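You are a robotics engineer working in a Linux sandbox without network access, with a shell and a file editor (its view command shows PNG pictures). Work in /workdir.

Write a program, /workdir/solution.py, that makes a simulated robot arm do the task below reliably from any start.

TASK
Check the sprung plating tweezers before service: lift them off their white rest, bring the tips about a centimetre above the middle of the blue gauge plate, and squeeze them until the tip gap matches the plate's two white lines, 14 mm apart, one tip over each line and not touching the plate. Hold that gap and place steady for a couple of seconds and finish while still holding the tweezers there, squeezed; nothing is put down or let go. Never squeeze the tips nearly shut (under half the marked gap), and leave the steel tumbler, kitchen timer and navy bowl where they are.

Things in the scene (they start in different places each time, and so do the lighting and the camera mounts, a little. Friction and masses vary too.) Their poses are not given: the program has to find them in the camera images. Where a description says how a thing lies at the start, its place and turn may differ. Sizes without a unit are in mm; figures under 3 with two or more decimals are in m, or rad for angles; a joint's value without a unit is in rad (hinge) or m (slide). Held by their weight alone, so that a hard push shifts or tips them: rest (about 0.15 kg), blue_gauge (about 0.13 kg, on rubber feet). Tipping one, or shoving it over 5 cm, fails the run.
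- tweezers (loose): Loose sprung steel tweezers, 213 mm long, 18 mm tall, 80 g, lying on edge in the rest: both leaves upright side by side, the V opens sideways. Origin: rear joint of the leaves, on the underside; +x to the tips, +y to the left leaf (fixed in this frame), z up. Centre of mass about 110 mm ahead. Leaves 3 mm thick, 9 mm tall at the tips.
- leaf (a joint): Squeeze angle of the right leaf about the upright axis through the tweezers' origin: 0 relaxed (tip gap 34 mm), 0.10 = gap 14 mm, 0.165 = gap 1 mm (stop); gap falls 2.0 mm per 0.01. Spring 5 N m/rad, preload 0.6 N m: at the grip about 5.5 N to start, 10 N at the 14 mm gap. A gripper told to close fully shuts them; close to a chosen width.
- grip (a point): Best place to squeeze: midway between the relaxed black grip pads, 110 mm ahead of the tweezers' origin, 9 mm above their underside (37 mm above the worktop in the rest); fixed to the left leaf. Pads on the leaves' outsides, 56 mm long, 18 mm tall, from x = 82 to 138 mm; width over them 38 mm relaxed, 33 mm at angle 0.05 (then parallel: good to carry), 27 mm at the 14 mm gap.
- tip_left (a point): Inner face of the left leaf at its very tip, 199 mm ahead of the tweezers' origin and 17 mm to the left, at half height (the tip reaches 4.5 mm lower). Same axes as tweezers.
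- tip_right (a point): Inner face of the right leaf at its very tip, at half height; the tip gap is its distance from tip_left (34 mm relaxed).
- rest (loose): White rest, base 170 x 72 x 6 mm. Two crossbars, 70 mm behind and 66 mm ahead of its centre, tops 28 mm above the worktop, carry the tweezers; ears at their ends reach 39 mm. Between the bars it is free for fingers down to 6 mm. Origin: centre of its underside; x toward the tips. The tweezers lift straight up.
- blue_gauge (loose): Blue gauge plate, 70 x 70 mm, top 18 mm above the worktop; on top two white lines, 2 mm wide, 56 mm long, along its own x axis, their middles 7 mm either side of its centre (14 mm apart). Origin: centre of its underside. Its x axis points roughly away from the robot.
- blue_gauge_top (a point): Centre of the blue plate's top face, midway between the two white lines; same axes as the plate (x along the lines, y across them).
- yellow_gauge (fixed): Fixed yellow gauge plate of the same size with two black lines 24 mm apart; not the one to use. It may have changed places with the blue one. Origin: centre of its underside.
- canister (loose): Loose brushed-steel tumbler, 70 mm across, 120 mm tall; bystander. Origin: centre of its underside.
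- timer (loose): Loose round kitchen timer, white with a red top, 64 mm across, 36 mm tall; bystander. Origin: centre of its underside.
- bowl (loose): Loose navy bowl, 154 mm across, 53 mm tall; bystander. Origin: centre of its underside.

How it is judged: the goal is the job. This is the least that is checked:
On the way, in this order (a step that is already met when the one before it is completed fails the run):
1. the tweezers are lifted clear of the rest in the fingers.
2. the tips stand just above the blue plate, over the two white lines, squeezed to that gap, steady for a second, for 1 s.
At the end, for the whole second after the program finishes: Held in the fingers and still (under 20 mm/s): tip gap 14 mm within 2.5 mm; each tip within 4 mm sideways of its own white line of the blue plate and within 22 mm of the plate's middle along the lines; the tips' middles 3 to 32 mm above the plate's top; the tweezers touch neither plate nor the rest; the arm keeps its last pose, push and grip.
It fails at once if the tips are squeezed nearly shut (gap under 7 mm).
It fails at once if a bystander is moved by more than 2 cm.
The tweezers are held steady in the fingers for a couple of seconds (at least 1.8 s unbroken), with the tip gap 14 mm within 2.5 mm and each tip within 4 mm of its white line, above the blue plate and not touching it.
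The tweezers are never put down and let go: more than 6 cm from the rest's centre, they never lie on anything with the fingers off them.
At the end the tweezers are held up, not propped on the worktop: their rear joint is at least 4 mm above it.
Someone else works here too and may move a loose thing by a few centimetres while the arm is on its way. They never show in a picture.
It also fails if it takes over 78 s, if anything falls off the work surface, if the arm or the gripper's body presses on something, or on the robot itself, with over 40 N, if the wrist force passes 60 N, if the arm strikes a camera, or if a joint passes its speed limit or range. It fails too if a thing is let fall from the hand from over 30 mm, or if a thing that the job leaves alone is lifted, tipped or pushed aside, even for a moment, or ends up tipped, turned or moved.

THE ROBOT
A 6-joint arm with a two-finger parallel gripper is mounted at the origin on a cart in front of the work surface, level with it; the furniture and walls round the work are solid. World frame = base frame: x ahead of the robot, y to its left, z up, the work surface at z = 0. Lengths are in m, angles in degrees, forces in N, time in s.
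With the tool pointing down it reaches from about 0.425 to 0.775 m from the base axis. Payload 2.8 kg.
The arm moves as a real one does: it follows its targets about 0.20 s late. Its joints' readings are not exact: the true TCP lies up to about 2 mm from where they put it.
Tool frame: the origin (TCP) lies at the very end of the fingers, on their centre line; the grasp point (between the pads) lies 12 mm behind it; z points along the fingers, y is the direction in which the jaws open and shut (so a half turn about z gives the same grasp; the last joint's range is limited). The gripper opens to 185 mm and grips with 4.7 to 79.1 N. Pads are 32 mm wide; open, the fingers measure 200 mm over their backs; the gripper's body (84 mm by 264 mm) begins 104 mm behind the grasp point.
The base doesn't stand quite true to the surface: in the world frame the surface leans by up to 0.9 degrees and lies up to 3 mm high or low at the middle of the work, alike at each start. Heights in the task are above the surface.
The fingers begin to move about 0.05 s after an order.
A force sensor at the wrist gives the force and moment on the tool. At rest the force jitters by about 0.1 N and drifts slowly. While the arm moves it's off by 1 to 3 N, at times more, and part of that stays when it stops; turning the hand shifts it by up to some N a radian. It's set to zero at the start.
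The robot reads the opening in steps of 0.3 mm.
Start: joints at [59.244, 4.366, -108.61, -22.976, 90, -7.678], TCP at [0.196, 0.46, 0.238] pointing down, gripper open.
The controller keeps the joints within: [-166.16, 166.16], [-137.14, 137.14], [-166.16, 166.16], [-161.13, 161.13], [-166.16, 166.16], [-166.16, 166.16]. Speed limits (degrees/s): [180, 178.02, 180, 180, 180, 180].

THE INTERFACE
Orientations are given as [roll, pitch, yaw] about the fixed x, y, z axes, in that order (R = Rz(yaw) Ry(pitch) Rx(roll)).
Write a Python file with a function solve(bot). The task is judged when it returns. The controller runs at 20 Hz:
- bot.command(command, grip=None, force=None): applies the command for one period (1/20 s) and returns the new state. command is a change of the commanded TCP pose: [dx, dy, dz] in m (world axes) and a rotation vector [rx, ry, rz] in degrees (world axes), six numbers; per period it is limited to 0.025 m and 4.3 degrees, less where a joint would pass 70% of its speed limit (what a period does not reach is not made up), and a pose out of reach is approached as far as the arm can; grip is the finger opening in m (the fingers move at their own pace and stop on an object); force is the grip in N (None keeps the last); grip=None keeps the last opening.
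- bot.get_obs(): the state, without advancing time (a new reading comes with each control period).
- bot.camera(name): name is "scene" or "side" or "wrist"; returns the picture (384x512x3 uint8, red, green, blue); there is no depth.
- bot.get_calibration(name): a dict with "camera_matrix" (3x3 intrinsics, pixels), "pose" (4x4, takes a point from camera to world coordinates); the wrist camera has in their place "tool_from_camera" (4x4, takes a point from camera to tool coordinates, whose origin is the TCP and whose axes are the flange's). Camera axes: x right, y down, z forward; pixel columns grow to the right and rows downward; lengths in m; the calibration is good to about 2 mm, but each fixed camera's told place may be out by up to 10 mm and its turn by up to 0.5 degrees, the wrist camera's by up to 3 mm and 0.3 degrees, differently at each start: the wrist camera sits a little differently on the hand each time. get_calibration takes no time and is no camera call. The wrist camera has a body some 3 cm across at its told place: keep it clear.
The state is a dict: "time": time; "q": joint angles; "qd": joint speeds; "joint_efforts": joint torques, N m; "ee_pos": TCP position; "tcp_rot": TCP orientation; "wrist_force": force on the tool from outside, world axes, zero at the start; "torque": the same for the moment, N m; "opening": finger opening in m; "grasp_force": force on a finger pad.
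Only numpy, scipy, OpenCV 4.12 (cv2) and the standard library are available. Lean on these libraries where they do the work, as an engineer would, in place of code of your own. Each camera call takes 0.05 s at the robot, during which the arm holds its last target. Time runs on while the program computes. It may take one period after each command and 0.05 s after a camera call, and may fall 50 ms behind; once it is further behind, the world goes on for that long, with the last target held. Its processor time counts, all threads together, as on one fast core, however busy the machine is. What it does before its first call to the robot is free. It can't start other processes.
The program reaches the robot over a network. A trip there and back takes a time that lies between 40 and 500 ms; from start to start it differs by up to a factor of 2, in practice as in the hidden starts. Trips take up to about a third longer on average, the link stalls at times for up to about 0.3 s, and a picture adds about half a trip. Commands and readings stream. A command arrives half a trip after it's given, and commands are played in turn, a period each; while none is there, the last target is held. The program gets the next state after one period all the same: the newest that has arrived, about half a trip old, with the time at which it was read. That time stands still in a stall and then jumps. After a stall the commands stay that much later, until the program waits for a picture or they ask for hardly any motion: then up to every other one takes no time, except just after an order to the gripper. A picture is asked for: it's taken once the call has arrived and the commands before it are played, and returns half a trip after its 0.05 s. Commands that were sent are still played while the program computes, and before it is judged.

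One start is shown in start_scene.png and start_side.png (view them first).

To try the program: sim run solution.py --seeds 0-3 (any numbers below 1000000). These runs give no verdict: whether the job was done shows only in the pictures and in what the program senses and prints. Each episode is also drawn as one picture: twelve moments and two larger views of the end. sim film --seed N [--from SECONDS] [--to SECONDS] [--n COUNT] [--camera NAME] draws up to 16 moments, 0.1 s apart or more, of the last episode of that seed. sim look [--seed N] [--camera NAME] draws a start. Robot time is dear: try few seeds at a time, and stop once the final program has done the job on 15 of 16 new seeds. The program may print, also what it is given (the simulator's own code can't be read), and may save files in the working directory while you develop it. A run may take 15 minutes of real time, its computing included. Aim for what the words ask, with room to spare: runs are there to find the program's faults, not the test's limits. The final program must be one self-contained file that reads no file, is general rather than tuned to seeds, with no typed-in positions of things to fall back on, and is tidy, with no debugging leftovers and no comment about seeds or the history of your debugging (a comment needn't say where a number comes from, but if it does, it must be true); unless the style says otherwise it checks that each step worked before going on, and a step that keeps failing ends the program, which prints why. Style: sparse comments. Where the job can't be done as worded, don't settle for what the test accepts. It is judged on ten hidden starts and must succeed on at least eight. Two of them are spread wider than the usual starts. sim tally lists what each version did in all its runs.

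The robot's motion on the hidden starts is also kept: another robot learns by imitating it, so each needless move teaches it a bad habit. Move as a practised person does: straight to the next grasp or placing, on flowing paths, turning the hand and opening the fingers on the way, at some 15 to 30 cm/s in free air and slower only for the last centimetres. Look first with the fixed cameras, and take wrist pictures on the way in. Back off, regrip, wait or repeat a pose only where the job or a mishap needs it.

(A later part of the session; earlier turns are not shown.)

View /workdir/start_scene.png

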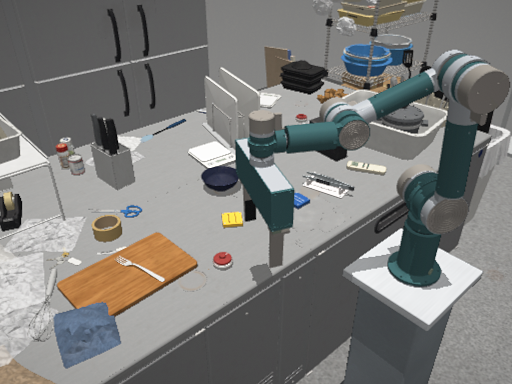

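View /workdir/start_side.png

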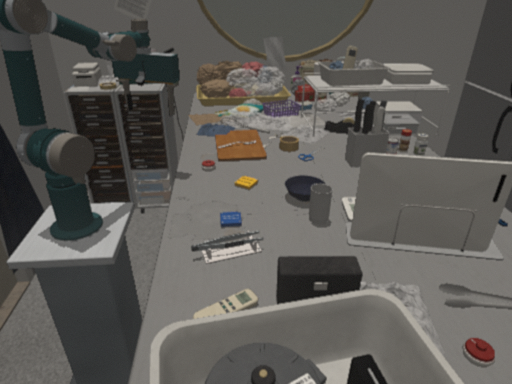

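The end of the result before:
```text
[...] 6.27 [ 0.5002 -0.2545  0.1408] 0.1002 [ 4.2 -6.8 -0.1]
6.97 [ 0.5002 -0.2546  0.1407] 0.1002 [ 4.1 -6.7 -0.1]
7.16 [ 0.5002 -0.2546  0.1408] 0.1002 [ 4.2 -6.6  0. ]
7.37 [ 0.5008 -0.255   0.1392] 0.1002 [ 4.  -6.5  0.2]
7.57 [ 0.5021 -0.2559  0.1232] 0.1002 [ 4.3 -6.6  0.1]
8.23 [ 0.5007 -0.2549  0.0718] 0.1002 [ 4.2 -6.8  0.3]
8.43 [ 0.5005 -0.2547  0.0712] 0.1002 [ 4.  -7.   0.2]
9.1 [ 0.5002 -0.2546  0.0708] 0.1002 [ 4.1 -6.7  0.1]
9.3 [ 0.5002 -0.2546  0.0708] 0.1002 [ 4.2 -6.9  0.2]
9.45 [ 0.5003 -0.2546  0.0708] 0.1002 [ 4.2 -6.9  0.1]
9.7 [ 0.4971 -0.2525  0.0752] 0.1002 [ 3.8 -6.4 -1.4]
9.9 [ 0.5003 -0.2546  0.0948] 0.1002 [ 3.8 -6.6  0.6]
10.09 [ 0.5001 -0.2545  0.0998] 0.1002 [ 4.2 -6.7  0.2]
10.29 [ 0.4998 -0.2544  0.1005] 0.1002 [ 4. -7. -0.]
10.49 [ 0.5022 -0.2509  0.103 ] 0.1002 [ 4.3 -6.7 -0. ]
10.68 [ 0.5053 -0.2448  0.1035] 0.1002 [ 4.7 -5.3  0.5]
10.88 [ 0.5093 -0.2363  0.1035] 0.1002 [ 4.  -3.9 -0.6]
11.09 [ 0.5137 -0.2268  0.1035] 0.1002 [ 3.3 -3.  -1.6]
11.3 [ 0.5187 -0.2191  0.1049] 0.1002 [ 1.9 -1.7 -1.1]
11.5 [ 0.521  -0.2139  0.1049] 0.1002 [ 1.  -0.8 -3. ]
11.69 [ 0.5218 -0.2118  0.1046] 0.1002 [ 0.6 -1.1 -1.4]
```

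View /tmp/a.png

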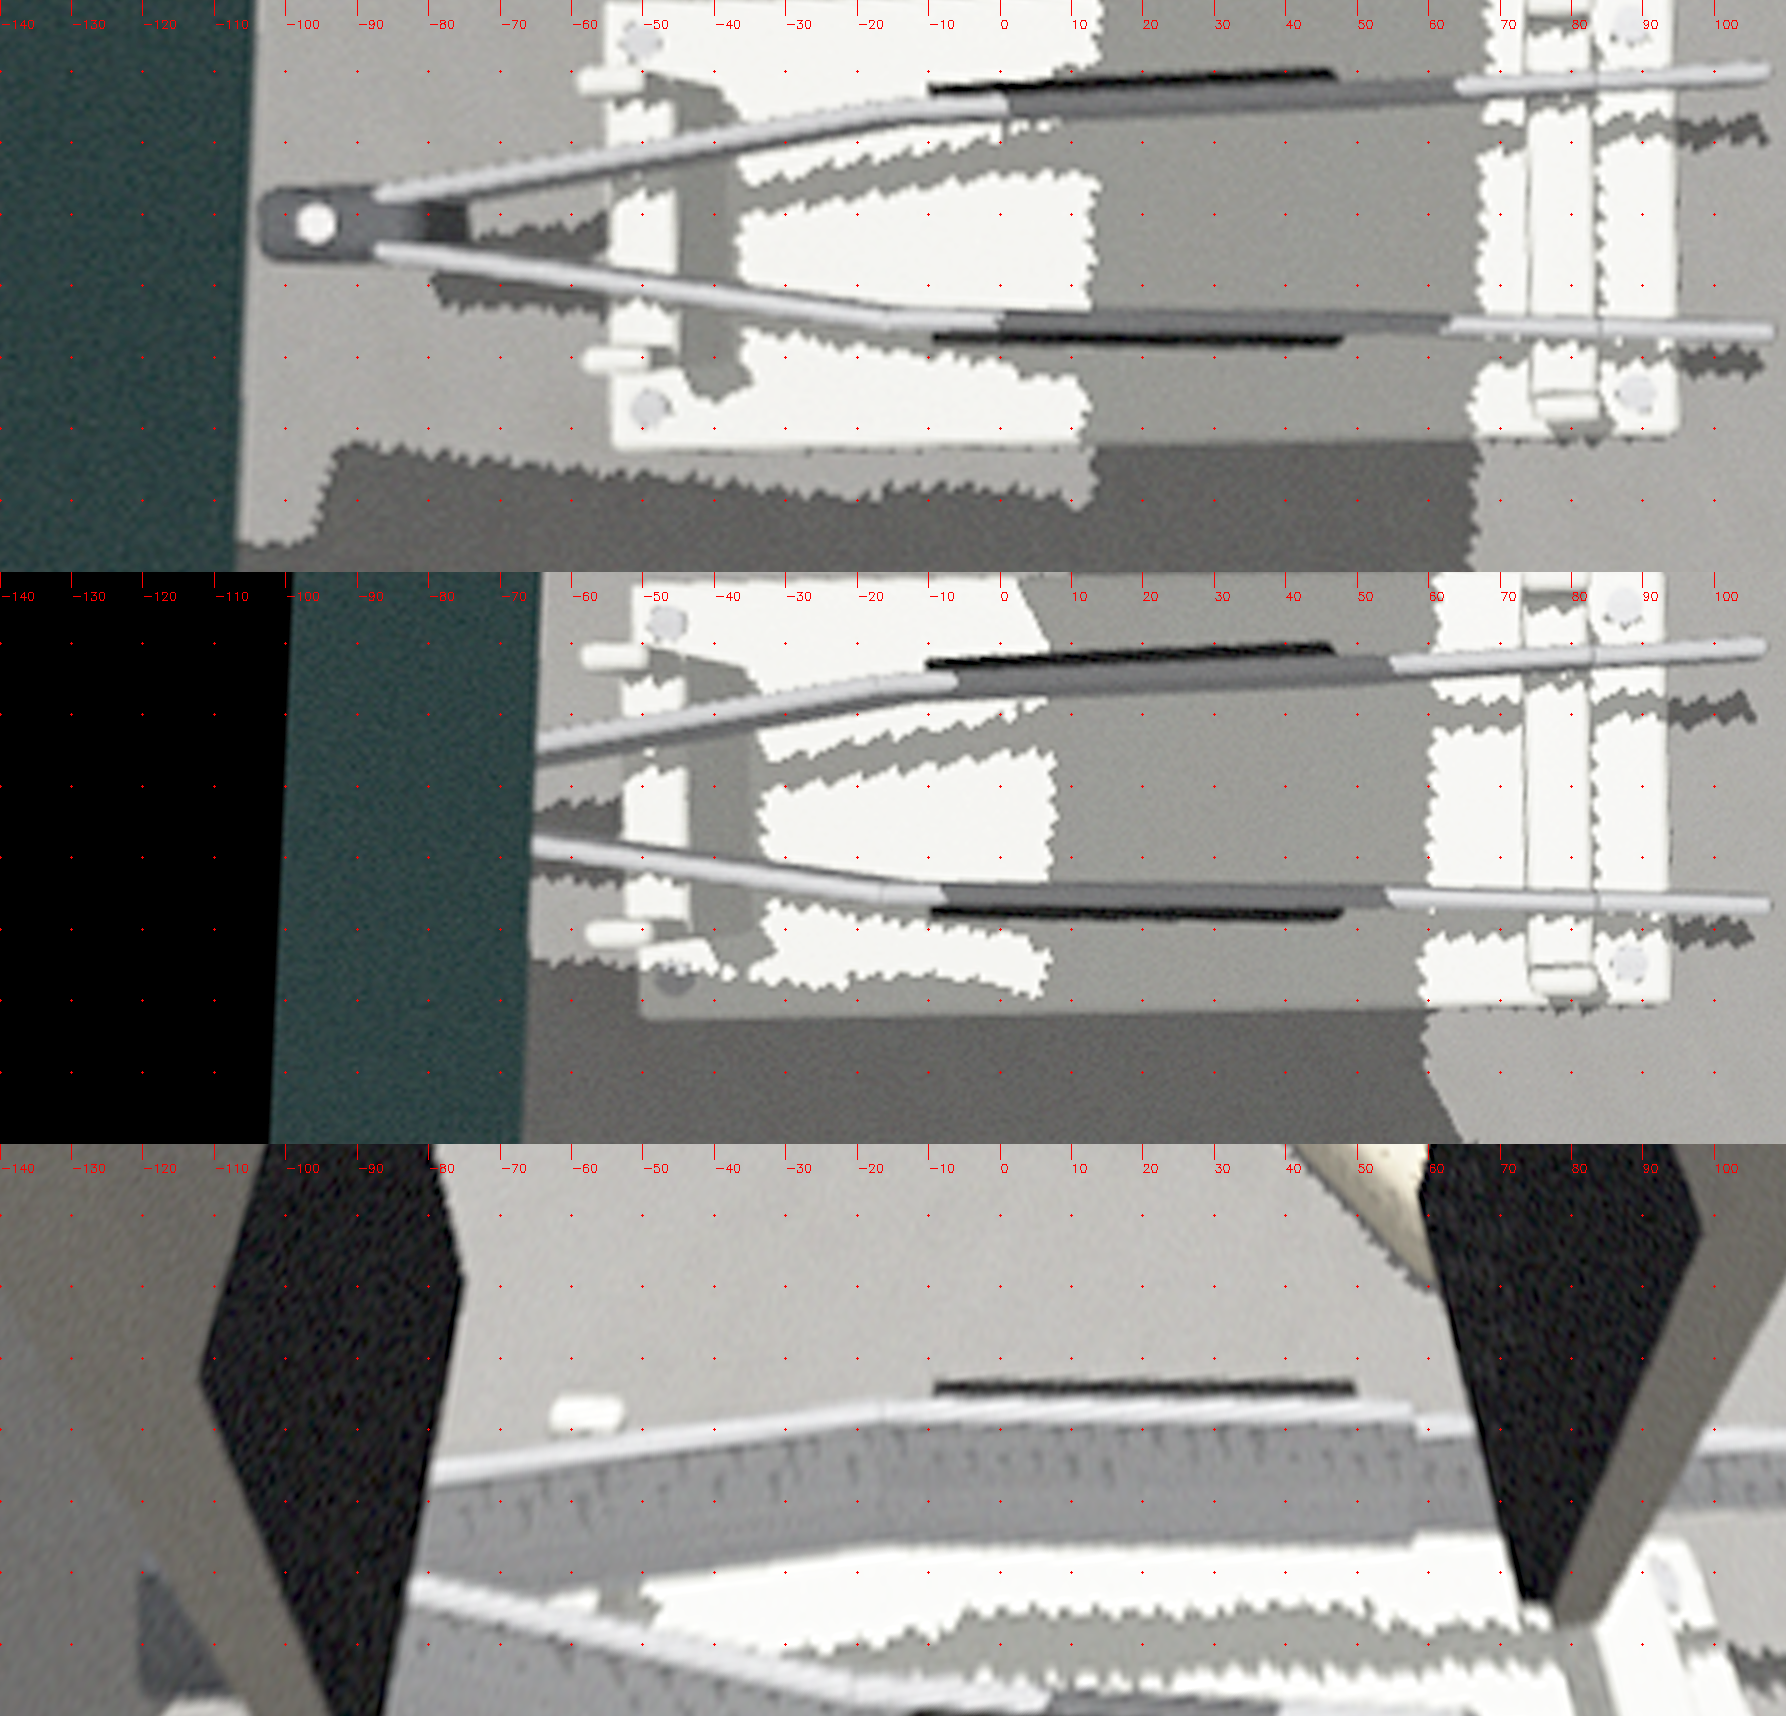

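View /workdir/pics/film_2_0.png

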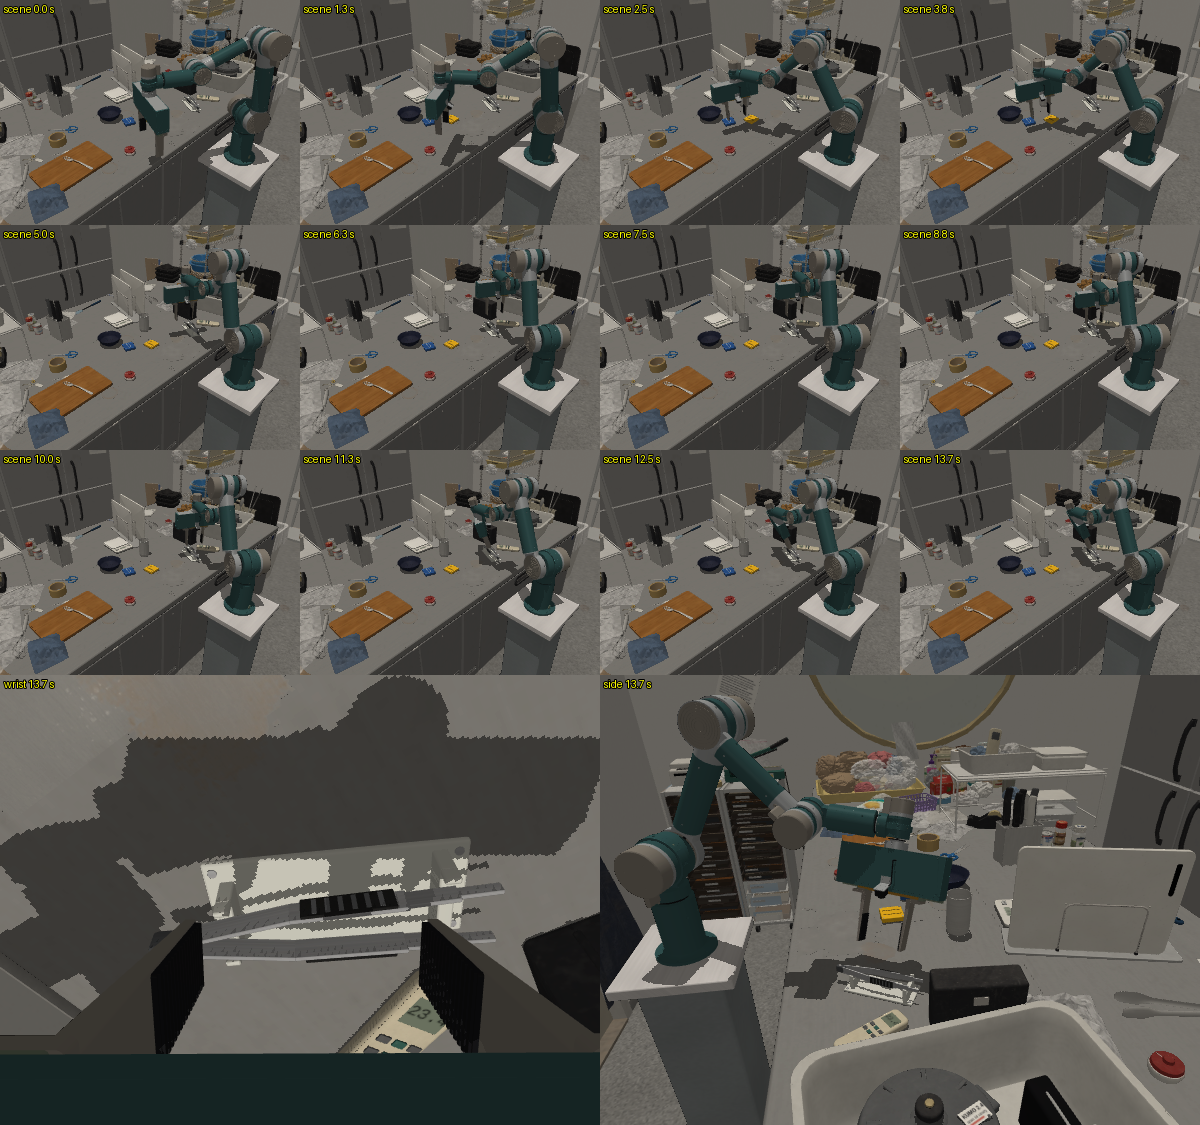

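```bash
cd /workdir; cat > dev/kin.py <<'E'
import pickle,numpy as np,itertools
from scipy.spatial.transform import Rotation as R
np.set_printoptions(precision=4,suppress=True)
p,l,c=pickle.load(open('data/p1.pkl','rb'))
q=np.radians([o['q'] for o in l]);P=np.array([o['ee_pos'] for o in l]);Z=R.from_euler('xyz',[o['tcp_rot'] for o in l],degrees=True).as_matrix()[:,:,2]
er=np.c_[np.cos(q[:,0]),np.sin(q[:,0]),0*q[:,0]];et=np.c_[-er[:,1],er[:,0],er[:,2]];ez=np.array([0,0,1.])+0*er
def d(a): return er*np.sin(a)[:,None]+ez*np.cos(a)[:,None]
a2=q[:,1];a3=a2-q[:,2];a4=a3+q[:,3]
B=[ez,er,et,d(a2),d(a3),d(a4),Z]
A=np.stack([b.ravel() for b in B],1);x,*_=np.linalg.lstsq(A,P.ravel(),rcond=None);print(x,np.abs(A@x-P.ravel()).max())
def ik(r,z,pitch):
    t=np.radians(pitch); rr=np.sqrt((r+x[6]*np.sin(t))**2-x[2]**2)-x[1]-x[5]*np.cos(t); zz=z+x[6]*np.cos(t)+x[5]*np.sin(t)-x[0]
    e=np.arccos((rr*rr+zz*zz-x[3]**2-x[4]**2)/(2*x[3]*x[4])); a=np.arctan2(rr,zz)-np.arctan2(x[4]*np.sin(e),x[3]+x[4]*np.cos(e))
    return np.degrees([a,-e,np.pi/2+t-a-e]).round()
for r in (.3,.35,.4,.425,.7,.75,.775,.8,.85): print(r,[ik(r,z,pp) for z in (.03,.16) for pp in (0,14)])
E
python3 dev/kin.py
```

```text
[0.2636 0.     0.0668 0.3639 0.2775 0.2123 0.2797] 5.551115123125783e-16
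0.3 [array([  42., -174., -126.]), array([  12., -151.,  -60.]), array([ -24., -148.,  -34.]), array([ -14., -133.,  -15.])]
0.35 [array([  28., -160.,  -99.]), array([  17., -142.,  -55.]), array([ -13., -143.,  -40.]), array([  -5., -126.,  -17.])]
0.4 [array([  27., -150.,  -87.]), array([  22., -132.,  -50.]), array([  -4., -136.,  -42.]), array([   3., -118.,  -17.])]
0.425 [array([  28., -144.,  -82.]), array([  24., -127.,  -47.]), array([   0., -132.,  -43.]), array([   7., -114.,  -17.])]
0.7 [array([ 50., -82., -42.]), array([ 57., -57.,  -9.]), array([ 39., -74., -23.]), array([ 51., -42.,  12.])]
0.75 [array([ 57., -67., -34.]), array([ 67., -33.,   3.]), array([ 47., -58., -15.]), array([nan, nan, nan])]
0.775 [array([ 60., -58., -29.]), array([79., -7., 18.]), array([ 52., -48., -10.]), array([nan, nan, nan])]
0.8 [array([ 65., -48., -23.]), array([nan, nan, nan]), array([ 58., -36.,  -4.]), array([nan, nan, nan])]
0.85 [array([ 80., -14.,  -4.]), array([nan, nan, nan]), array([nan, nan, nan]), array([nan, nan, nan])]
/workdir/dev/kin.py:13: RuntimeWarning: invalid value encountered in arccos
  e=np.arccos((rr*rr+zz*zz-x[3]**2-x[4]**2)/(2*x[3]*x[4])); a=np.arctan2(rr,zz)-np.arctan2(x[4]*np.sin(e),x[3]+x[4]*np.cos(e))
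```

```bash
cd /workdir; cat > dev/vis.py <<'E'
import cv2
import numpy as np
from scipy.ndimage import gaussian_filter1d, uniform_filter1d
from scipy.optimize import least_squares
from scipy.spatial.transform import Rotation

MM = 0.001
GRIP_HEIGHT = 37 * MM
PAD_TOP = 46 * MM
PLATE_TOP = 18 * MM
REACH = (0.35, 0.87)


def frame(position, yaw=0.0, pitch=0.0, roll=0.0):
    pose = np.eye(4)
    pose[:3, :3] = Rotation.from_euler("xyz", [roll, pitch, yaw], degrees=True).as_matrix()
    pose[:3, 3] = position
    return pose


def apply(pose, points):
    return np.asarray(points) @ pose[:3, :3].T + pose[:3, 3]


def yaw_of(pose):
    return np.degrees(np.arctan2(pose[1, 0], pose[0, 0]))


def points(x, y, z):
    return np.stack(np.broadcast_arrays(x, y, z), axis=-1).astype(float)


def wall(start, end, width, bottom, top, shade):
    """An upright slab given in mm: its corners in m, and its shade."""
    corners = [(x, y + s * width / 2, z) for x, y in (start, end) for s in (-1, 1) for z in (bottom, top)]
    return np.array(corners) * MM, shade


# Models are layers of slabs, lowest layer first. The rest's origin is under the grip point.
def leaf_model(s):
    return [wall((-106, 4 * s), (-34, 14.5 * s), 3, 28, 46, -0.3),
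            wall((-28, 16 * s), (28, 17 * s), 5, 28, 46, -0.3),
            wall((28, 16.5 * s), (89, 18.5 * s), 3, 31, 43, -0.2),
            wall((-28, 17.2 * s), (28, 18.6 * s), 2, 28, 46, -1.3)]


REST_MODEL = [[wall((-90, 0), (80, 0), 72, 4, 6, 0.5)],
              [wall((-80, 0), (-70, 0), 44, 6, 30, 0.2), wall((56, 0), (66, 0), 60, 6, 30, 0.2)],
              [wall((-122, 0), (-100, 0), 10, 28, 46, -0.8)] + leaf_model(1) + leaf_model(-1)]
PADS_MODEL = [[wall((-28, 17.2 * s), (28, 18.6 * s), 2, 45, 46, 1.0) for s in (1, -1)]]
PLATE_MODEL = [[wall((-35, 0), (35, 0), 70, 3, 18, 1.0)],
               [wall((-28, y), (28, y), 3.5, 18, 18, 0.0) for y in (7, -7)]]


class View:
    """A white-balanced picture with its calibration."""

    def __init__(self, picture, matrix, pose):
        tint = np.median(picture[100:300:4, ::4].reshape(-1, 3), axis=0) + 1
        self.rgb = (picture * (tint.mean() / tint)).astype(np.float32)
        self.grey = self.rgb.mean(axis=2)
        self.matrix, self.pose, self.eye = matrix, pose, pose[:3, 3]

    def project(self, world):
        pixels = (world - self.eye) @ self.pose[:3, :3] @ self.matrix.T
        return pixels[..., :2] / pixels[..., 2:]

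    def sample(self, image, world):
        return cv2.remap(image, self.project(world).astype(np.float32), None, cv2.INTER_LINEAR)

    def rays(self, pixels):
        return np.c_[pixels, np.ones(len(pixels))] @ np.linalg.inv(self.matrix).T @ self.pose[:3, :3].T

    def cast(self, rays, height):
        return self.eye + rays * (height - self.eye[2]) / rays[..., 2:]

    def contrast(self):
        level = np.log(self.grey + 8)
        return level - np.log(cv2.medianBlur(self.grey.clip(0, 255).astype(np.uint8), 41) + np.float32(8))

    def black_strips(self):
        depth = cv2.morphologyEx(np.log(self.grey + 8), cv2.MORPH_BLACKHAT, np.ones((13, 13)))
        return np.maximum(depth - 0.4, 0)

    def blueness(self):
        red, green, blue = cv2.split(np.log(self.rgb + 10))
        return np.clip((np.minimum(green - red, blue - green) - 0.1) / 0.4, 0, 1.5)


def draw(view, model, pose, height, cell, half):
    """The model as the view would show it, cast on a level plane."""
    fine = 3
    canvas = np.zeros(((2 * half + 1) * fine,) * 2, np.float32)
    for layer in model:
        slabs = [(apply(pose, corners) - view.eye, shade) for corners, shade in layer]
        for rays, shade in sorted(slabs, key=lambda slab: -np.linalg.norm(slab[0].mean(axis=0))):
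            cells = (view.cast(rays, height) - pose[:3, 3])[:, :2] / cell + half + 0.5
            outline = cv2.convexHull(np.round((cells * fine - 0.5) * 16).astype(np.int32))
            cv2.fillConvexPoly(canvas, outline, shade, shift=4)
    return cv2.resize(canvas, None, fx=1 / fine, fy=1 / fine, interpolation=cv2.INTER_AREA)


def match(view, image, model, centre, span, yaws, cell):
    """Best correlation of the model within span of centre: (score, position, yaw)."""
    radius = max(np.linalg.norm(corners[:, :2], axis=1).max() for layer in model for corners, _ in layer)
    half, reach = int(1.15 * radius / cell) + 2, int(span / cell)
    steps = np.arange(-reach - half, reach + half + 1) * cell
    grid = centre + points(steps, steps[:, None], 0)
    plan = cv2.GaussianBlur(view.sample(image, grid), (0, 0), 0.8)
    # A faint chequer keeps blank areas from correlating with anything.
    plan[::2, ::2] += 0.06
    places = grid[half:-half, half:-half]
    distance = np.linalg.norm(places[..., :2], axis=-1)
    allowed = ((distance > REACH[0]) & (distance < REACH[1])).astype(np.uint8)
    best = (0.0, centre, 0.0)
    for yaw in yaws:
        template = draw(view, model, frame([*centre[:2], 0], yaw), centre[2], cell, half)
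        template = cv2.GaussianBlur(template, (0, 0), 0.9)
        x, y, w, h = cv2.boundingRect((template != 0).astype(np.uint8))
        scores = cv2.matchTemplate(plan[y:y + h + 2 * reach, x:x + w + 2 * reach],
                                   template[y:y + h, x:x + w], cv2.TM_CCOEFF_NORMED)
        _, score, _, (column, row) = cv2.minMaxLoc(scores, allowed)
        if score > best[0]:
            best = (score, places[row, column], float(yaw))
    return best


def search(view, image, model, height):
    tiles = [np.array([0.56, y, height]) for y in (-0.36, 0.0, 0.36)]
    rough = [match(view, image, model, tile, 0.21, range(-90, 91, 10), 5 * MM) for tile in tiles]
    fine = [match(view, image, model, place, 0.02, yaw + np.arange(-10, 11, 2.5), 2.5 * MM)
            for _, place, yaw in rough]
    return sorted(fine, key=lambda found: -found[0])
E
cat > dev/t1.py <<'E'
import sys,pickle,time; sys.path.insert(0,'dev')
from vis import *
cv2.setNumThreads(1)
L=pickle.load(open('data/looks.pkl','rb'))
for s in sorted(L):
    t=time.process_time(); o=''
    V=[View(L[s][c][0],L[s][c][1]['camera_matrix'],L[s][c][1]['pose']) for c in ('side','scene')]
    for f,m,h in((View.contrast,REST_MODEL,.02),(View.blueness,PLATE_MODEL,.018)):
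        for v in V:
            r=search(v,f(v),m,h); a=r[0]; b=[x[0] for x in r if np.linalg.norm(x[1]-a[1])>.08]+[0]
            o+=' | %.2f(%.2f) %4.0f %4.0f %4.0f'%(a[0],b[0],*a[1][:2]*1000,a[2])
    print(s,o,'%.2f'%(time.process_time()-t))
E
OMP_NUM_THREADS=1 python3 dev/t1.py
```

```text
100  | 0.83(0.69)  530  -72   -5 | 0.61(0.57)  743 -270   52 | 0.78(0.06)  540  292   82 | 0.90(0.36)  530  290  -12 0.17
101  | 0.86(0.69)  507 -200    2 | 0.83(0.54)  493 -197    2 | 0.79(0.04)  545  145   12 | 0.48(0.05)  740  215    5 0.16
102  | 0.73(0.71)  548 -225  -30 | 0.81(0.54)  532 -220  -28 | 0.78(0.02)  622   82  -12 | 0.33(0.03)  738  152  -90 0.16
103  | 0.75(0.70)  520 -275   -5 | 0.78(0.54)  505 -270   -2 | 0.78(0.04)  672   25   12 | 0.38(0.03)  768  158  -90 0.16
104  | 0.82(0.72)  578 -158  -15 | 0.81(0.51)  568 -157  -15 | 0.78(0.37)  575  268   -8 | 0.89(0.31)  565  265    2 0.16
105  | 0.81(0.68)  518  -78   10 | 0.61(0.55)  765 -285   55 | 0.78(0.05)  585  105   12 | 0.19(0.04)  582  137  -40 0.16
106  | 0.78(0.70)  638  445    8 | 0.66(0.56)  483 -108   22 | 0.70(0.02)  602  265   75 | 0.91(0.49)  588  258  -20 0.16
107  | 0.83(0.69)  475 -148   35 | 0.81(0.51)  460 -145   32 | 0.80(0.02)  610  173  -12 | 0.63(0.03)  603  178   48 0.16
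108  | 0.71(0.70)  630  447   10 | 0.89(0.53)  540 -240    5 | 0.84(0.30)  708    0   -2 | 0.38(0.03)  732  198  -90 0.17
109  | 0.72(0.70)  580 -202  -25 | 0.80(0.53)  568 -200  -25 | 0.78(0.04)  650  218   -8 | 0.88(0.03)  638  217   -2 0.17
110  | 0.75(0.73)  502 -157   15 | 0.68(0.47)  478 -148   12 | 0.87(0.02)  672  198  -10 | 0.93(0.03)  658  202  -12 0.16
111  | 0.87(0.66)  488 -208   -2 | 0.89(0.58)  473 -200   -2 | 0.85(0.35)  548  342    8 | 0.91(0.28)  535  345    8 0.16
112  | 0.83(0.72)  562 -162   -2 | 0.85(0.52)  548 -155   -2 | 0.83(0.01)  538  143   12 | 0.50(0.04)  508  132   45 0.17
113  | 0.73(0.70)  588 -130   38 | 0.66(0.66)  673 -345   -2 | 0.79(0.34)  685   55    8 | 0.47(0.03)  708  212  -90 0.16
114  | 0.85(0.70)  502 -245   15 | 0.87(0.52)  483 -240   15 | 0.86(0.14)  638   20  -18 | 0.31(0.03)  768  152  -90 0.16
115  | 0.81(0.68)  530 -250   -2 | 0.86(0.60)  513 -250   -2 | 0.71(0.04)  595  370   78 | 0.86(0.17)  583  355  -18 0.16
116  | 0.85(0.73)  480  -23   42 | 0.69(0.57)  463  -12   45 | 0.84(0.31)  698   60  -12 | 0.43(0.27)  685   68  -25 0.17
117  | 0.67(0.58)  423 -295    0 | 0.78(0.54)  415 -320    2 | 0.78(0.04)  468  365   -8 | 0.89(0.04)  460  358   -8 0.16
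118  | 0.80(0.69)  528 -218   -5 | 0.84(0.45)  518 -215   -5 | 0.81(0.34)  622   75   12 | 0.06(0.03)  783   22    0 0.16
119  | 0.84(0.71)  565 -122  -20 | 0.76(0.63)  553 -128  -20 | 0.79(0.04)  608  212   18 | 0.84(0.03)  595  208   18 0.16
120  | 0.68(0.68)  503  202    0 | 0.82(0.50)  532 -148   32 | 0.77(0.29)  508  272   -2 | 0.90(0.31)  498  272   -2 0.16
121  | 0.91(0.73)  520 -122   10 | 0.81(0.61)  505 -122    8 | 0.83(0.30)  565  327    8 | 0.92(0.32)  553  325    8 0.16
122  | 0.71(0.65)  630  445   12 | 0.61(0.54)  683 -340   -2 | 0.79(0.05)  585   92    8 | 0.35(0.04)  568  137  -40 0.16
123  | 0.73(0.64)  625  438   12 | 0.63(0.62)  578 -142   -8 | 0.85(0.37)  595  -15  -12 | 0.36(0.03)  773  128  -90 0.16
124  | 0.84(0.70)  510  -45   35 | 0.60(0.49)  670 -350   -8 | 0.84(0.35)  702   52  -12 | 0.31(0.03)  763  188  -98 0.16
125  | 0.79(0.74)  512 -230  -40 | 0.71(0.63)  495 -222  -38 | 0.79(0.32)  615  325   12 | 0.79(0.04)  605  322   12 0.17
126  | 0.75(0.74)  580  -42   40 | 0.57(0.51)  575 -322   85 | 0.82(0.32)  520  285  -12 | 0.88(0.05)  508  292  -20 0.17
127  | 0.90(0.70)  533 -132   15 | 0.87(0.60)  520 -130   15 | 0.84(0.04)  670  195  -12 | 0.87(0.03)  660  195  -15 0.16
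128  | 0.70(0.70)  633  450   12 | 0.66(0.47)  685 -342   -2 | 0.82(0.05)  495  122   -8 | 0.41(0.22)  788  128    0 0.16
129  | 0.83(0.68)  483 -115   42 | 0.58(0.56)  763 -308   15 | 0.79(0.04)  565  168   25 | 0.53(0.03)  550  167  -65 0.16
130  | 0.85(0.72)  490 -182   15 | 0.84(0.50)  475 -178   15 | 0.79(0.04)  640  248  -78 | 0.81(0.03)  633  245   12 0.16
131  | 0.84(0.71)  510 -150  -25 | 0.79(0.54)  498 -150  -25 | 0.79(0.02)  520  265   12 | 0.90(0.40)  508  262    8 0.16
132  | 0.87(0.66)  468 -232    2 | 0.89(0.48)  453 -227    5 | 0.86(0.02)  635   85   20 | 0.37(0.26)  783  112   70 0.16
133  | 0.65(0.46)  623  440    8 | 0.68(0.39)  563 -205   -8 | 0.84(0.35)  680   35   12 | 0.44(0.03)  763  142   10 0.16
134  | 0.82(0.70)  532 -132   35 | 0.60(0.59)  678 -340   -5 | 0.82(0.04)  485  108   -8 | 0.42(0.04)  753  218  -82 0.16
135  | 0.72(0.69)  630  435   12 | 0.70(0.48)  515 -152   48 | 0.85(0.37)  630  -35  -12 | 0.04(0.04)  688 -172  -90 0.16
136  | 0.89(0.71)  485 -265   -5 | 0.87(0.50)  465 -258   -2 | 0.81(0.04)  655  185  -12 | 0.91(0.03)  640  182  -15 0.16
137  | 0.84(0.68)  468 -195   20 | 0.89(0.56)  450 -192   20 | 0.68(0.02)  608  362  -70 | 0.90(0.33)  598  352   12 0.16
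138  | 0.88(0.68)  518  -60   25 | 0.58(0.56)  680 -342   -8 | 0.83(0.27)  580  308  -12 | 0.93(0.54)  565  308  -12 0.16
139  | 0.72(0.69)  580  -90  -22 | 0.62(0.51)  750 -262   52 | 0.83(0.31)  642   40  -12 | 0.40(0.04)  768  188    0 0.16
140  | 0.80(0.69)  560 -120   -8 | 0.72(0.56)  548 -120   -5 | 0.84(0.04)  473  252    8 | 0.90(0.03)  463  245    8 0.16
141  | 0.81(0.65)  525  -40  -22 | 0.55(0.53)  428  540  -78 | 0.82(0.22)  590  408   -5 | 0.91(0.36)  578  405   -8 0.16
142  | 0.74(0.70)  423 -298   32 | 0.80(0.56)  405 -288   32 | 0.69(0.04)  523  380  -72 | 0.90(0.37)  513  368   12 0.16
143  | 0.81(0.68)  572 -167    5 | 0.88(0.45)  560 -165    8 | 0.82(0.37)  688   40   12 | 0.37(0.03)  722  218  -98 0.16
144  | 0.85(0.72)  502 -248  -20 | 0.83(0.53)  490 -242  -20 | 0.83(0.37)  578  285   -5 | 0.90(0.32)  568  285   -2 0.16
145  | 0.78(0.68)  585 -115   18 | 0.76(0.65)  568 -112   18 | 0.70(0.03)  495  238   78 | 0.80(0.03)  480  225   -8 0.16
146  | 0.78(0.68)  510 -208    2 | 0.71(0.61)  490 -190    2 | 0.82(0.29)  520  -28   -8 | 0.46(0.06)  483  -55  -45 0.16
147  | 0.82(0.70)  583  -32   -8 | 0.61(0.55)  765 -308   15 | 0.76(0.04)  675   62  -15 | 0.41(0.04)  763  168  -90 0.16
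148  | 0.74(0.70)  563 -227  -18 | 0.80(0.54)  548 -227  -15 | 0.80(0.03)  670    5   25 | 0.04(0.03)  738   62  -90 0.16
149  | 0.86(0.72)  458 -265   20 | 0.89(0.53)  445 -260   20 | 0.83(0.04)  618  -35  -12 | 0.36(0.03)  768  192  -80 0.16
150  | 0.85(0.74)  563 -138    5 | 0.79(0.67)  550 -135    5 | 0.78(0.37)  612  302    8 | 0.83(0.09)  603  300    8 0.17
151  | 0.61(0.59)  625  -80    0 | 0.63(0.40)  673 -337    0 | 0.83(0.03)  613    5   18 | 0.04(0.04)  688 -172  -90 0.16
152  | 0.82(0.72)  563 -160   -8 | 0.86(0.49)  550 -160  -10 | 0.79(0.19)  528  330    8 | 0.83(0.04)  518  327    8 0.16
153  | 0.80(0.69)  500 -142   32 | 0.81(0.43)  483 -140   32 | 0.82(0.04)  550  252  -12 | 0.91(0.03)  538  255  -12 0.16
154  | 0.67(0.59)  525  -78   -2 | 0.61(0.53)  678 -340   -5 | 0.85(0.04)  645   52   25 | 0.04(0.04)  608  -42  -90 0.16
155  | 0.81(0.70)  543 -152  -15 | 0.79(0.47)  530 -152  -15 | 0.81(0.02)  535   95   12 | 0.30(0.03)  783  188    8 0.16
156  | 0.70(0.67)  630  432    8 | 0.63(0.47)  558 -192   10 | 0.79(0.36)  532  245   -8 | 0.81(0.03)  523  240   -8 0.16
157  | 0.82(0.72)  510 -150   -8 | 0.86(0.48)  498 -148   -8 | 0.85(0.04)  585  222  -18 | 0.86(0.03)  575  222  -25 0.16
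158  | 0.90(0.68)  578  -90   -2 | 0.58(0.58)  728 -268   55 | 0.85(0.04)  505  138  -15 | 0.50(0.04)  493  142  -35 0.16
159  | 0.71(0.64)  555 -165  -30 | 0.79(0.44)  548 -170  -28 | 0.73(0.04)  498  242  -18 | 0.83(0.03)  488  238  -20 0.16
```

```bash
cd /workdir; python3 - <<'E'
s=open('dev/vis.py').read()
s=s.replace('''def match(view''','''HP=[3.0]
def band_pass(image):
    return cv2.GaussianBlur(image, (0, 0), 0.9) - cv2.GaussianBlur(image, (0, 0), HP[0])


def match(view''')
s=s.replace("cv2.GaussianBlur(view.sample(image, grid), (0, 0), 0.8)","band_pass(view.sample(image, grid))")
s=s.replace('''        template = cv2.GaussianBlur(template, (0, 0), 0.9)
        x, y, w, h = cv2.boundingRect((template != 0)''','''        template = band_pass(cv2.GaussianBlur(template, (0, 0), 0.6))
        x, y, w, h = cv2.boundingRect((abs(template) > 0.03)''')
s=s.replace('''        return level - np.log(cv2.medianBlur(self.grey.clip(0, 255).astype(np.uint8), 41) + np.float32(8))''','        return level')
open('dev/vis.py','w').write(s)
E
cat > dev/t1.py <<'E'
import sys,pickle,time; sys.path.insert(0,'dev')
from vis import *
cv2.setNumThreads(1)
L=pickle.load(open('data/looks.pkl','rb'))
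for hp in (2,3,4):
  HP[0]=hp; M=[]
  for s in sorted(L):
    o='';m_=[]
    V=[View(L[s][c][0],L[s][c][1]['camera_matrix'],L[s][c][1]['pose']) for c in ('side','scene')]
    for f,m,h in((View.contrast,REST_MODEL,.02),(View.blueness,PLATE_MODEL,.018)):
        for v in V:
            r=search(v,f(v),m,h); a=r[0]; b=[x[0] for x in r if np.linalg.norm(x[1]-a[1])>.08]+[0]
            o+=' | %.2f(%.2f) %4.0f %4.0f %4.0f'%(a[0],b[0],*a[1][:2]*1000,a[2]); m_+=[a[0],b[0]]
    M.append(m_)
    if hp==3: print(s,o)
  print(hp,np.percentile(M,[0,5,50,95,100],axis=0).round(2))
E
OMP_NUM_THREADS=1 python3 dev/t1.py
```

```text
2 [[0.35 0.14 0.29 0.19 0.19 0.   0.02 0.01]
 [0.39 0.16 0.31 0.24 0.22 0.   0.02 0.01]
 [0.45 0.3  0.44 0.3  0.3  0.01 0.35 0.02]
 [0.52 0.44 0.55 0.34 0.38 0.11 0.58 0.13]
 [0.54 0.45 0.58 0.38 0.42 0.14 0.62 0.16]]
100  | 0.52(0.38)  530  -72   -8 | 0.51(0.47)  520  -70   -5 | 0.44(0.15)  540  282   -2 | 0.59(0.18)  528  290  -12
101  | 0.57(0.30)  507 -197    2 | 0.57(0.43)  493 -197    5 | 0.46(0.01)  543  140    0 | 0.32(0.03)  530  185  -28
102  | 0.62(0.24)  548 -225  -30 | 0.69(0.43)  535 -222  -28 | 0.50(0.01)  622   78   -5 | 0.12(0.01)  742  128    0
103  | 0.55(0.27)  520 -275   -8 | 0.54(0.43)  505 -272   -5 | 0.41(0.02)  670   20   -2 | 0.12(0.02)  770  148 -100
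104  | 0.59(0.27)  578 -158  -15 | 0.68(0.38)  565 -157  -15 | 0.43(0.01)  575  262   -2 | 0.57(0.24)  568  265    0
105  | 0.53(0.36)  518  -75    8 | 0.42(0.41)  433  540  -82 | 0.40(0.01)  583   98   -2 | 0.13(0.02)  543  178  -32
106  | 0.54(0.42)  498 -110   25 | 0.57(0.33)  483 -105   28 | 0.33(0.01)  595  252   -5 | 0.62(0.01)  588  258  -20
107  | 0.61(0.27)  475 -148   32 | 0.56(0.40)  460 -142   35 | 0.43(0.01)  608  162   -8 | 0.35(0.02)  595  167   75
108  | 0.53(0.29)  552 -242    2 | 0.60(0.39)  542 -240    8 | 0.50(0.11)  708   -2   -5 | 0.11(0.01)  738  182  -95
109  | 0.54(0.31)  580 -202  -28 | 0.68(0.41)  568 -200  -25 | 0.42(0.01)  650  212   -5 | 0.55(0.01)  640  217    0
110  | 0.54(0.22)  500 -158   18 | 0.43(0.33)  480 -148   18 | 0.49(0.01)  672  198   -8 | 0.69(0.02)  658  202  -12
111  | 0.66(0.17)  488 -208   -5 | 0.58(0.37)  475 -200   -2 | 0.56(0.14)  548  340    2 | 0.61(0.11)  538  345    8
112  | 0.53(0.26)  563 -162   -5 | 0.58(0.39)  550 -157   -2 | 0.47(0.01)  538  138    2 | 0.30(0.01)  533  165  -25
113  | 0.65(0.37)  585 -132   38 | 0.48(0.41)  570 -130   40 | 0.41(0.13)  685   55   -5 | 0.22(0.02)  708  212    0
114  | 0.61(0.29)  503 -245   15 | 0.55(0.39)  483 -240   15 | 0.44(0.06)  638   20  -15 | 0.18(0.02)  562  178  -42
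115  | 0.59(0.31)  530 -250   -5 | 0.62(0.37)  515 -252   -2 | 0.40(0.01)  592  352   -5 | 0.56(0.06)  578  355  -15
116  | 0.57(0.36)  480  -20   42 | 0.42(0.40)  463  -12   45 | 0.39(0.14)  698   57  -10 | 0.41(0.02)  702  115  -35
117  | 0.47(0.42)  740  135   95 | 0.48(0.39)  415 -318    5 | 0.37(0.01)  468  360    0 | 0.59(0.02)  460  358   -8
118  | 0.57(0.27)  530 -218   -8 | 0.62(0.41)  518 -218   -5 | 0.42(0.10)  620   70    0 | 0.03(0.01)  763   82  -30
119  | 0.55(0.36)  565 -120  -22 | 0.69(0.45)  553 -128  -20 | 0.41(0.01)  605  205    0 | 0.48(0.01)  593  205   15
120  | 0.56(0.31)  548 -152   30 | 0.54(0.38)  532 -148   35 | 0.40(0.02)  507  265    0 | 0.63(0.19)  498  272    0
121  | 0.63(0.42)  520 -122   10 | 0.55(0.35)  505 -120   12 | 0.47(0.14)  565  322    0 | 0.67(0.11)  553  325    5
122  | 0.59(0.32)  558 -252  -38 | 0.59(0.40)  538 -242  -38 | 0.43(0.01)  583   88   -2 | 0.28(0.02)  555  155  -28
123  | 0.50(0.40)  588 -148  -15 | 0.46(0.30)  575 -142  -10 | 0.48(0.14)  595  -15   -8 | 0.16(0.02)  778  125    2
124  | 0.58(0.38)  512  -42   35 | 0.40(0.39)  495  -48   38 | 0.44(0.13)  702   50  -12 | 0.23(0.12)  708  115  -30
125  | 0.68(0.32)  513 -227  -40 | 0.66(0.38)  498 -225  -38 | 0.40(0.16)  613  318   -2 | 0.39(0.02)  598  322   10
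126  | 0.56(0.39)  580  -42   38 | 0.42(0.37)  705 -340  -10 | 0.44(0.11)  522  280   -5 | 0.58(0.13)  505  292  -20
127  | 0.61(0.39)  535 -130   15 | 0.57(0.35)  520 -130   18 | 0.49(0.01)  670  192  -10 | 0.55(0.01)  658  195  -15
128  | 0.60(0.31)  525 -258  -30 | 0.63(0.37)  508 -258  -30 | 0.50(0.02)  495  120   -2 | 0.17(0.02)  493  192  -25
129  | 0.59(0.37)  483 -112   42 | 0.45(0.43)  470 -110   42 | 0.35(0.01)  563  160    0 | 0.38(0.01)  545  175  -58
130  | 0.58(0.30)  490 -180   15 | 0.53(0.39)  478 -178   18 | 0.43(0.01)  640  240    0 | 0.44(0.01)  628  245   12
131  | 0.59(0.23)  510 -150  -28 | 0.67(0.42)  495 -150  -25 | 0.46(0.01)  520  260    0 | 0.59(0.02)  508  262    8
132  | 0.61(0.41)  468 -232    2 | 0.58(0.46)  453 -227    5 | 0.44(0.01)  635   82   12 | 0.19(0.01)  658  162  -75
133  | 0.49(0.43)  735  177   88 | 0.60(0.31)  563 -205   -8 | 0.46(0.15)  680   32    0 | 0.16(0.01)  768  143    5
134  | 0.63(0.39)  535 -130   35 | 0.46(0.36)  520 -128   38 | 0.51(0.01)  485  105   -2 | 0.19(0.14)  488  183  -28
135  | 0.64(0.26)  530 -162   50 | 0.41(0.35)  515 -152   50 | 0.48(0.14)  630  -38  -10 | 0.02(0.01)  468 -223    2
136  | 0.64(0.29)  485 -265   -5 | 0.59(0.38)  468 -260   -2 | 0.43(0.01)  655  178   -8 | 0.63(0.02)  640  182  -15
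137  | 0.60(0.28)  468 -195   20 | 0.58(0.43)  453 -192   22 | 0.38(0.01)  608  342   -2 | 0.58(0.08)  598  350   12
138  | 0.58(0.39)  520  -57   22 | 0.42(0.36)  502  -60   22 | 0.47(0.16)  580  305   -5 | 0.70(0.15)  565  308  -12
139  | 0.39(0.26)  720 -372   12 | 0.65(0.40)  565  -90  -22 | 0.41(0.09)  642   38  -10 | 0.16(0.02)  738  227   40
140  | 0.57(0.41)  560 -120   -8 | 0.57(0.40)  548 -120   -5 | 0.51(0.01)  473  250    2 | 0.59(0.01)  460  245    8
141  | 0.53(0.36)  525  -40  -25 | 0.33(0.29)  698  -32  -28 | 0.42(0.12)  590  405   -5 | 0.64(0.13)  578  405   -5
142  | 0.66(0.28)  423 -298   32 | 0.47(0.41)  405 -290   35 | 0.40(0.01)  523  360    0 | 0.58(0.14)  513  368   12
143  | 0.58(0.26)  575 -165    5 | 0.60(0.36)  560 -165    8 | 0.42(0.13)  688   35    0 | 0.21(0.16)  688  122  -40
144  | 0.68(0.31)  502 -248  -22 | 0.68(0.45)  488 -242  -20 | 0.52(0.12)  578  280   -2 | 0.61(0.22)  568  285    0
145  | 0.38(0.26)  718 -372   12 | 0.54(0.45)  570 -112   20 | 0.46(0.01)  493  218  -92 | 0.54(0.02)  485  222   -8
146  | 0.52(0.33)  510 -205    0 | 0.44(0.42)  490 -190    2 | 0.47(0.11)  520  -28   -2 | 0.30(0.02)  508  -12  -10
147  | 0.55(0.36)  583  -32  -10 | 0.43(0.39)  430  577   90 | 0.40(0.09)  675   57  -12 | 0.28(0.15)  653   68  -30
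148  | 0.51(0.43)  562 -227  -20 | 0.65(0.43)  545 -227  -18 | 0.33(0.01)  668   -2    5 | 0.02(0.02)  738  457  -98
149  | 0.67(0.26)  460 -265   18 | 0.57(0.42)  445 -260   20 | 0.44(0.03)  618  -38  -10 | 0.12(0.02)  778  188  -85
150  | 0.61(0.38)  563 -135    5 | 0.56(0.34)  550 -132    8 | 0.41(0.14)  610  295   -2 | 0.48(0.19)  598  300    5
151  | 0.60(0.44)  582 -235   28 | 0.37(0.33)  700  -40  -30 | 0.39(0.03)  613    2   15 | 0.02(0.02)  738  457  -98
152  | 0.59(0.21)  563 -162  -12 | 0.67(0.38)  550 -160  -10 | 0.44(0.11)  528  322    0 | 0.48(0.02)  515  327    5
153  | 0.62(0.20)  500 -142   32 | 0.56(0.41)  485 -138   35 | 0.48(0.01)  550  245   -5 | 0.61(0.01)  540  252  -12
154  | 0.44(0.41)  528  -75  -10 | 0.48(0.23)  510  -70  -10 | 0.43(0.03)  648   53   15 | 0.02(0.02)  738  460  -90
155  | 0.58(0.32)  543 -152  -15 | 0.64(0.41)  530 -152  -15 | 0.42(0.01)  535   92    0 | 0.08(0.07)  758   88  -40
156  | 0.57(0.44)  568 -180   12 | 0.50(0.26)  558 -190   10 | 0.42(0.01)  532  238    0 | 0.53(0.01)  525  238   -5
157  | 0.47(0.27)  510 -152  -10 | 0.59(0.39)  498 -148   -8 | 0.49(0.01)  585  217   -8 | 0.54(0.01)  573  222  -20
158  | 0.58(0.40)  575  -90   -2 | 0.44(0.41)  565  -88    0 | 0.47(0.01)  505  132   -8 | 0.41(0.02)  508  187  -22
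159  | 0.57(0.23)  558 -168  -30 | 0.70(0.33)  548 -170  -28 | 0.35(0.01)  498  238   -5 | 0.51(0.01)  488  238  -20
3 [[0.38 0.17 0.33 0.23 0.33 0.01 0.02 0.01]
 [0.47 0.22 0.41 0.3  0.35 0.01 0.02 0.01]
 [0.58 0.32 0.56 0.39 0.43 0.01 0.41 0.02]
 [0.67 0.43 0.68 0.45 0.51 0.15 0.64 0.19]
 [0.68 0.44 0.7  0.47 0.56 0.16 0.7  0.24]]
4 [[0.43 0.18 0.39 0.29 0.42 0.01 0.03 0.01]
 [0.49 0.26 0.46 0.35 0.44 0.01 0.03 0.01]
 [0.66 0.37 0.63 0.43 0.53 0.02 0.46 0.02]
 [0.73 0.47 0.75 0.47 0.6  0.19 0.7  0.22]
 [0.76 0.47 0.76 0.51 0.64 0.2  0.76 0.23]]
```

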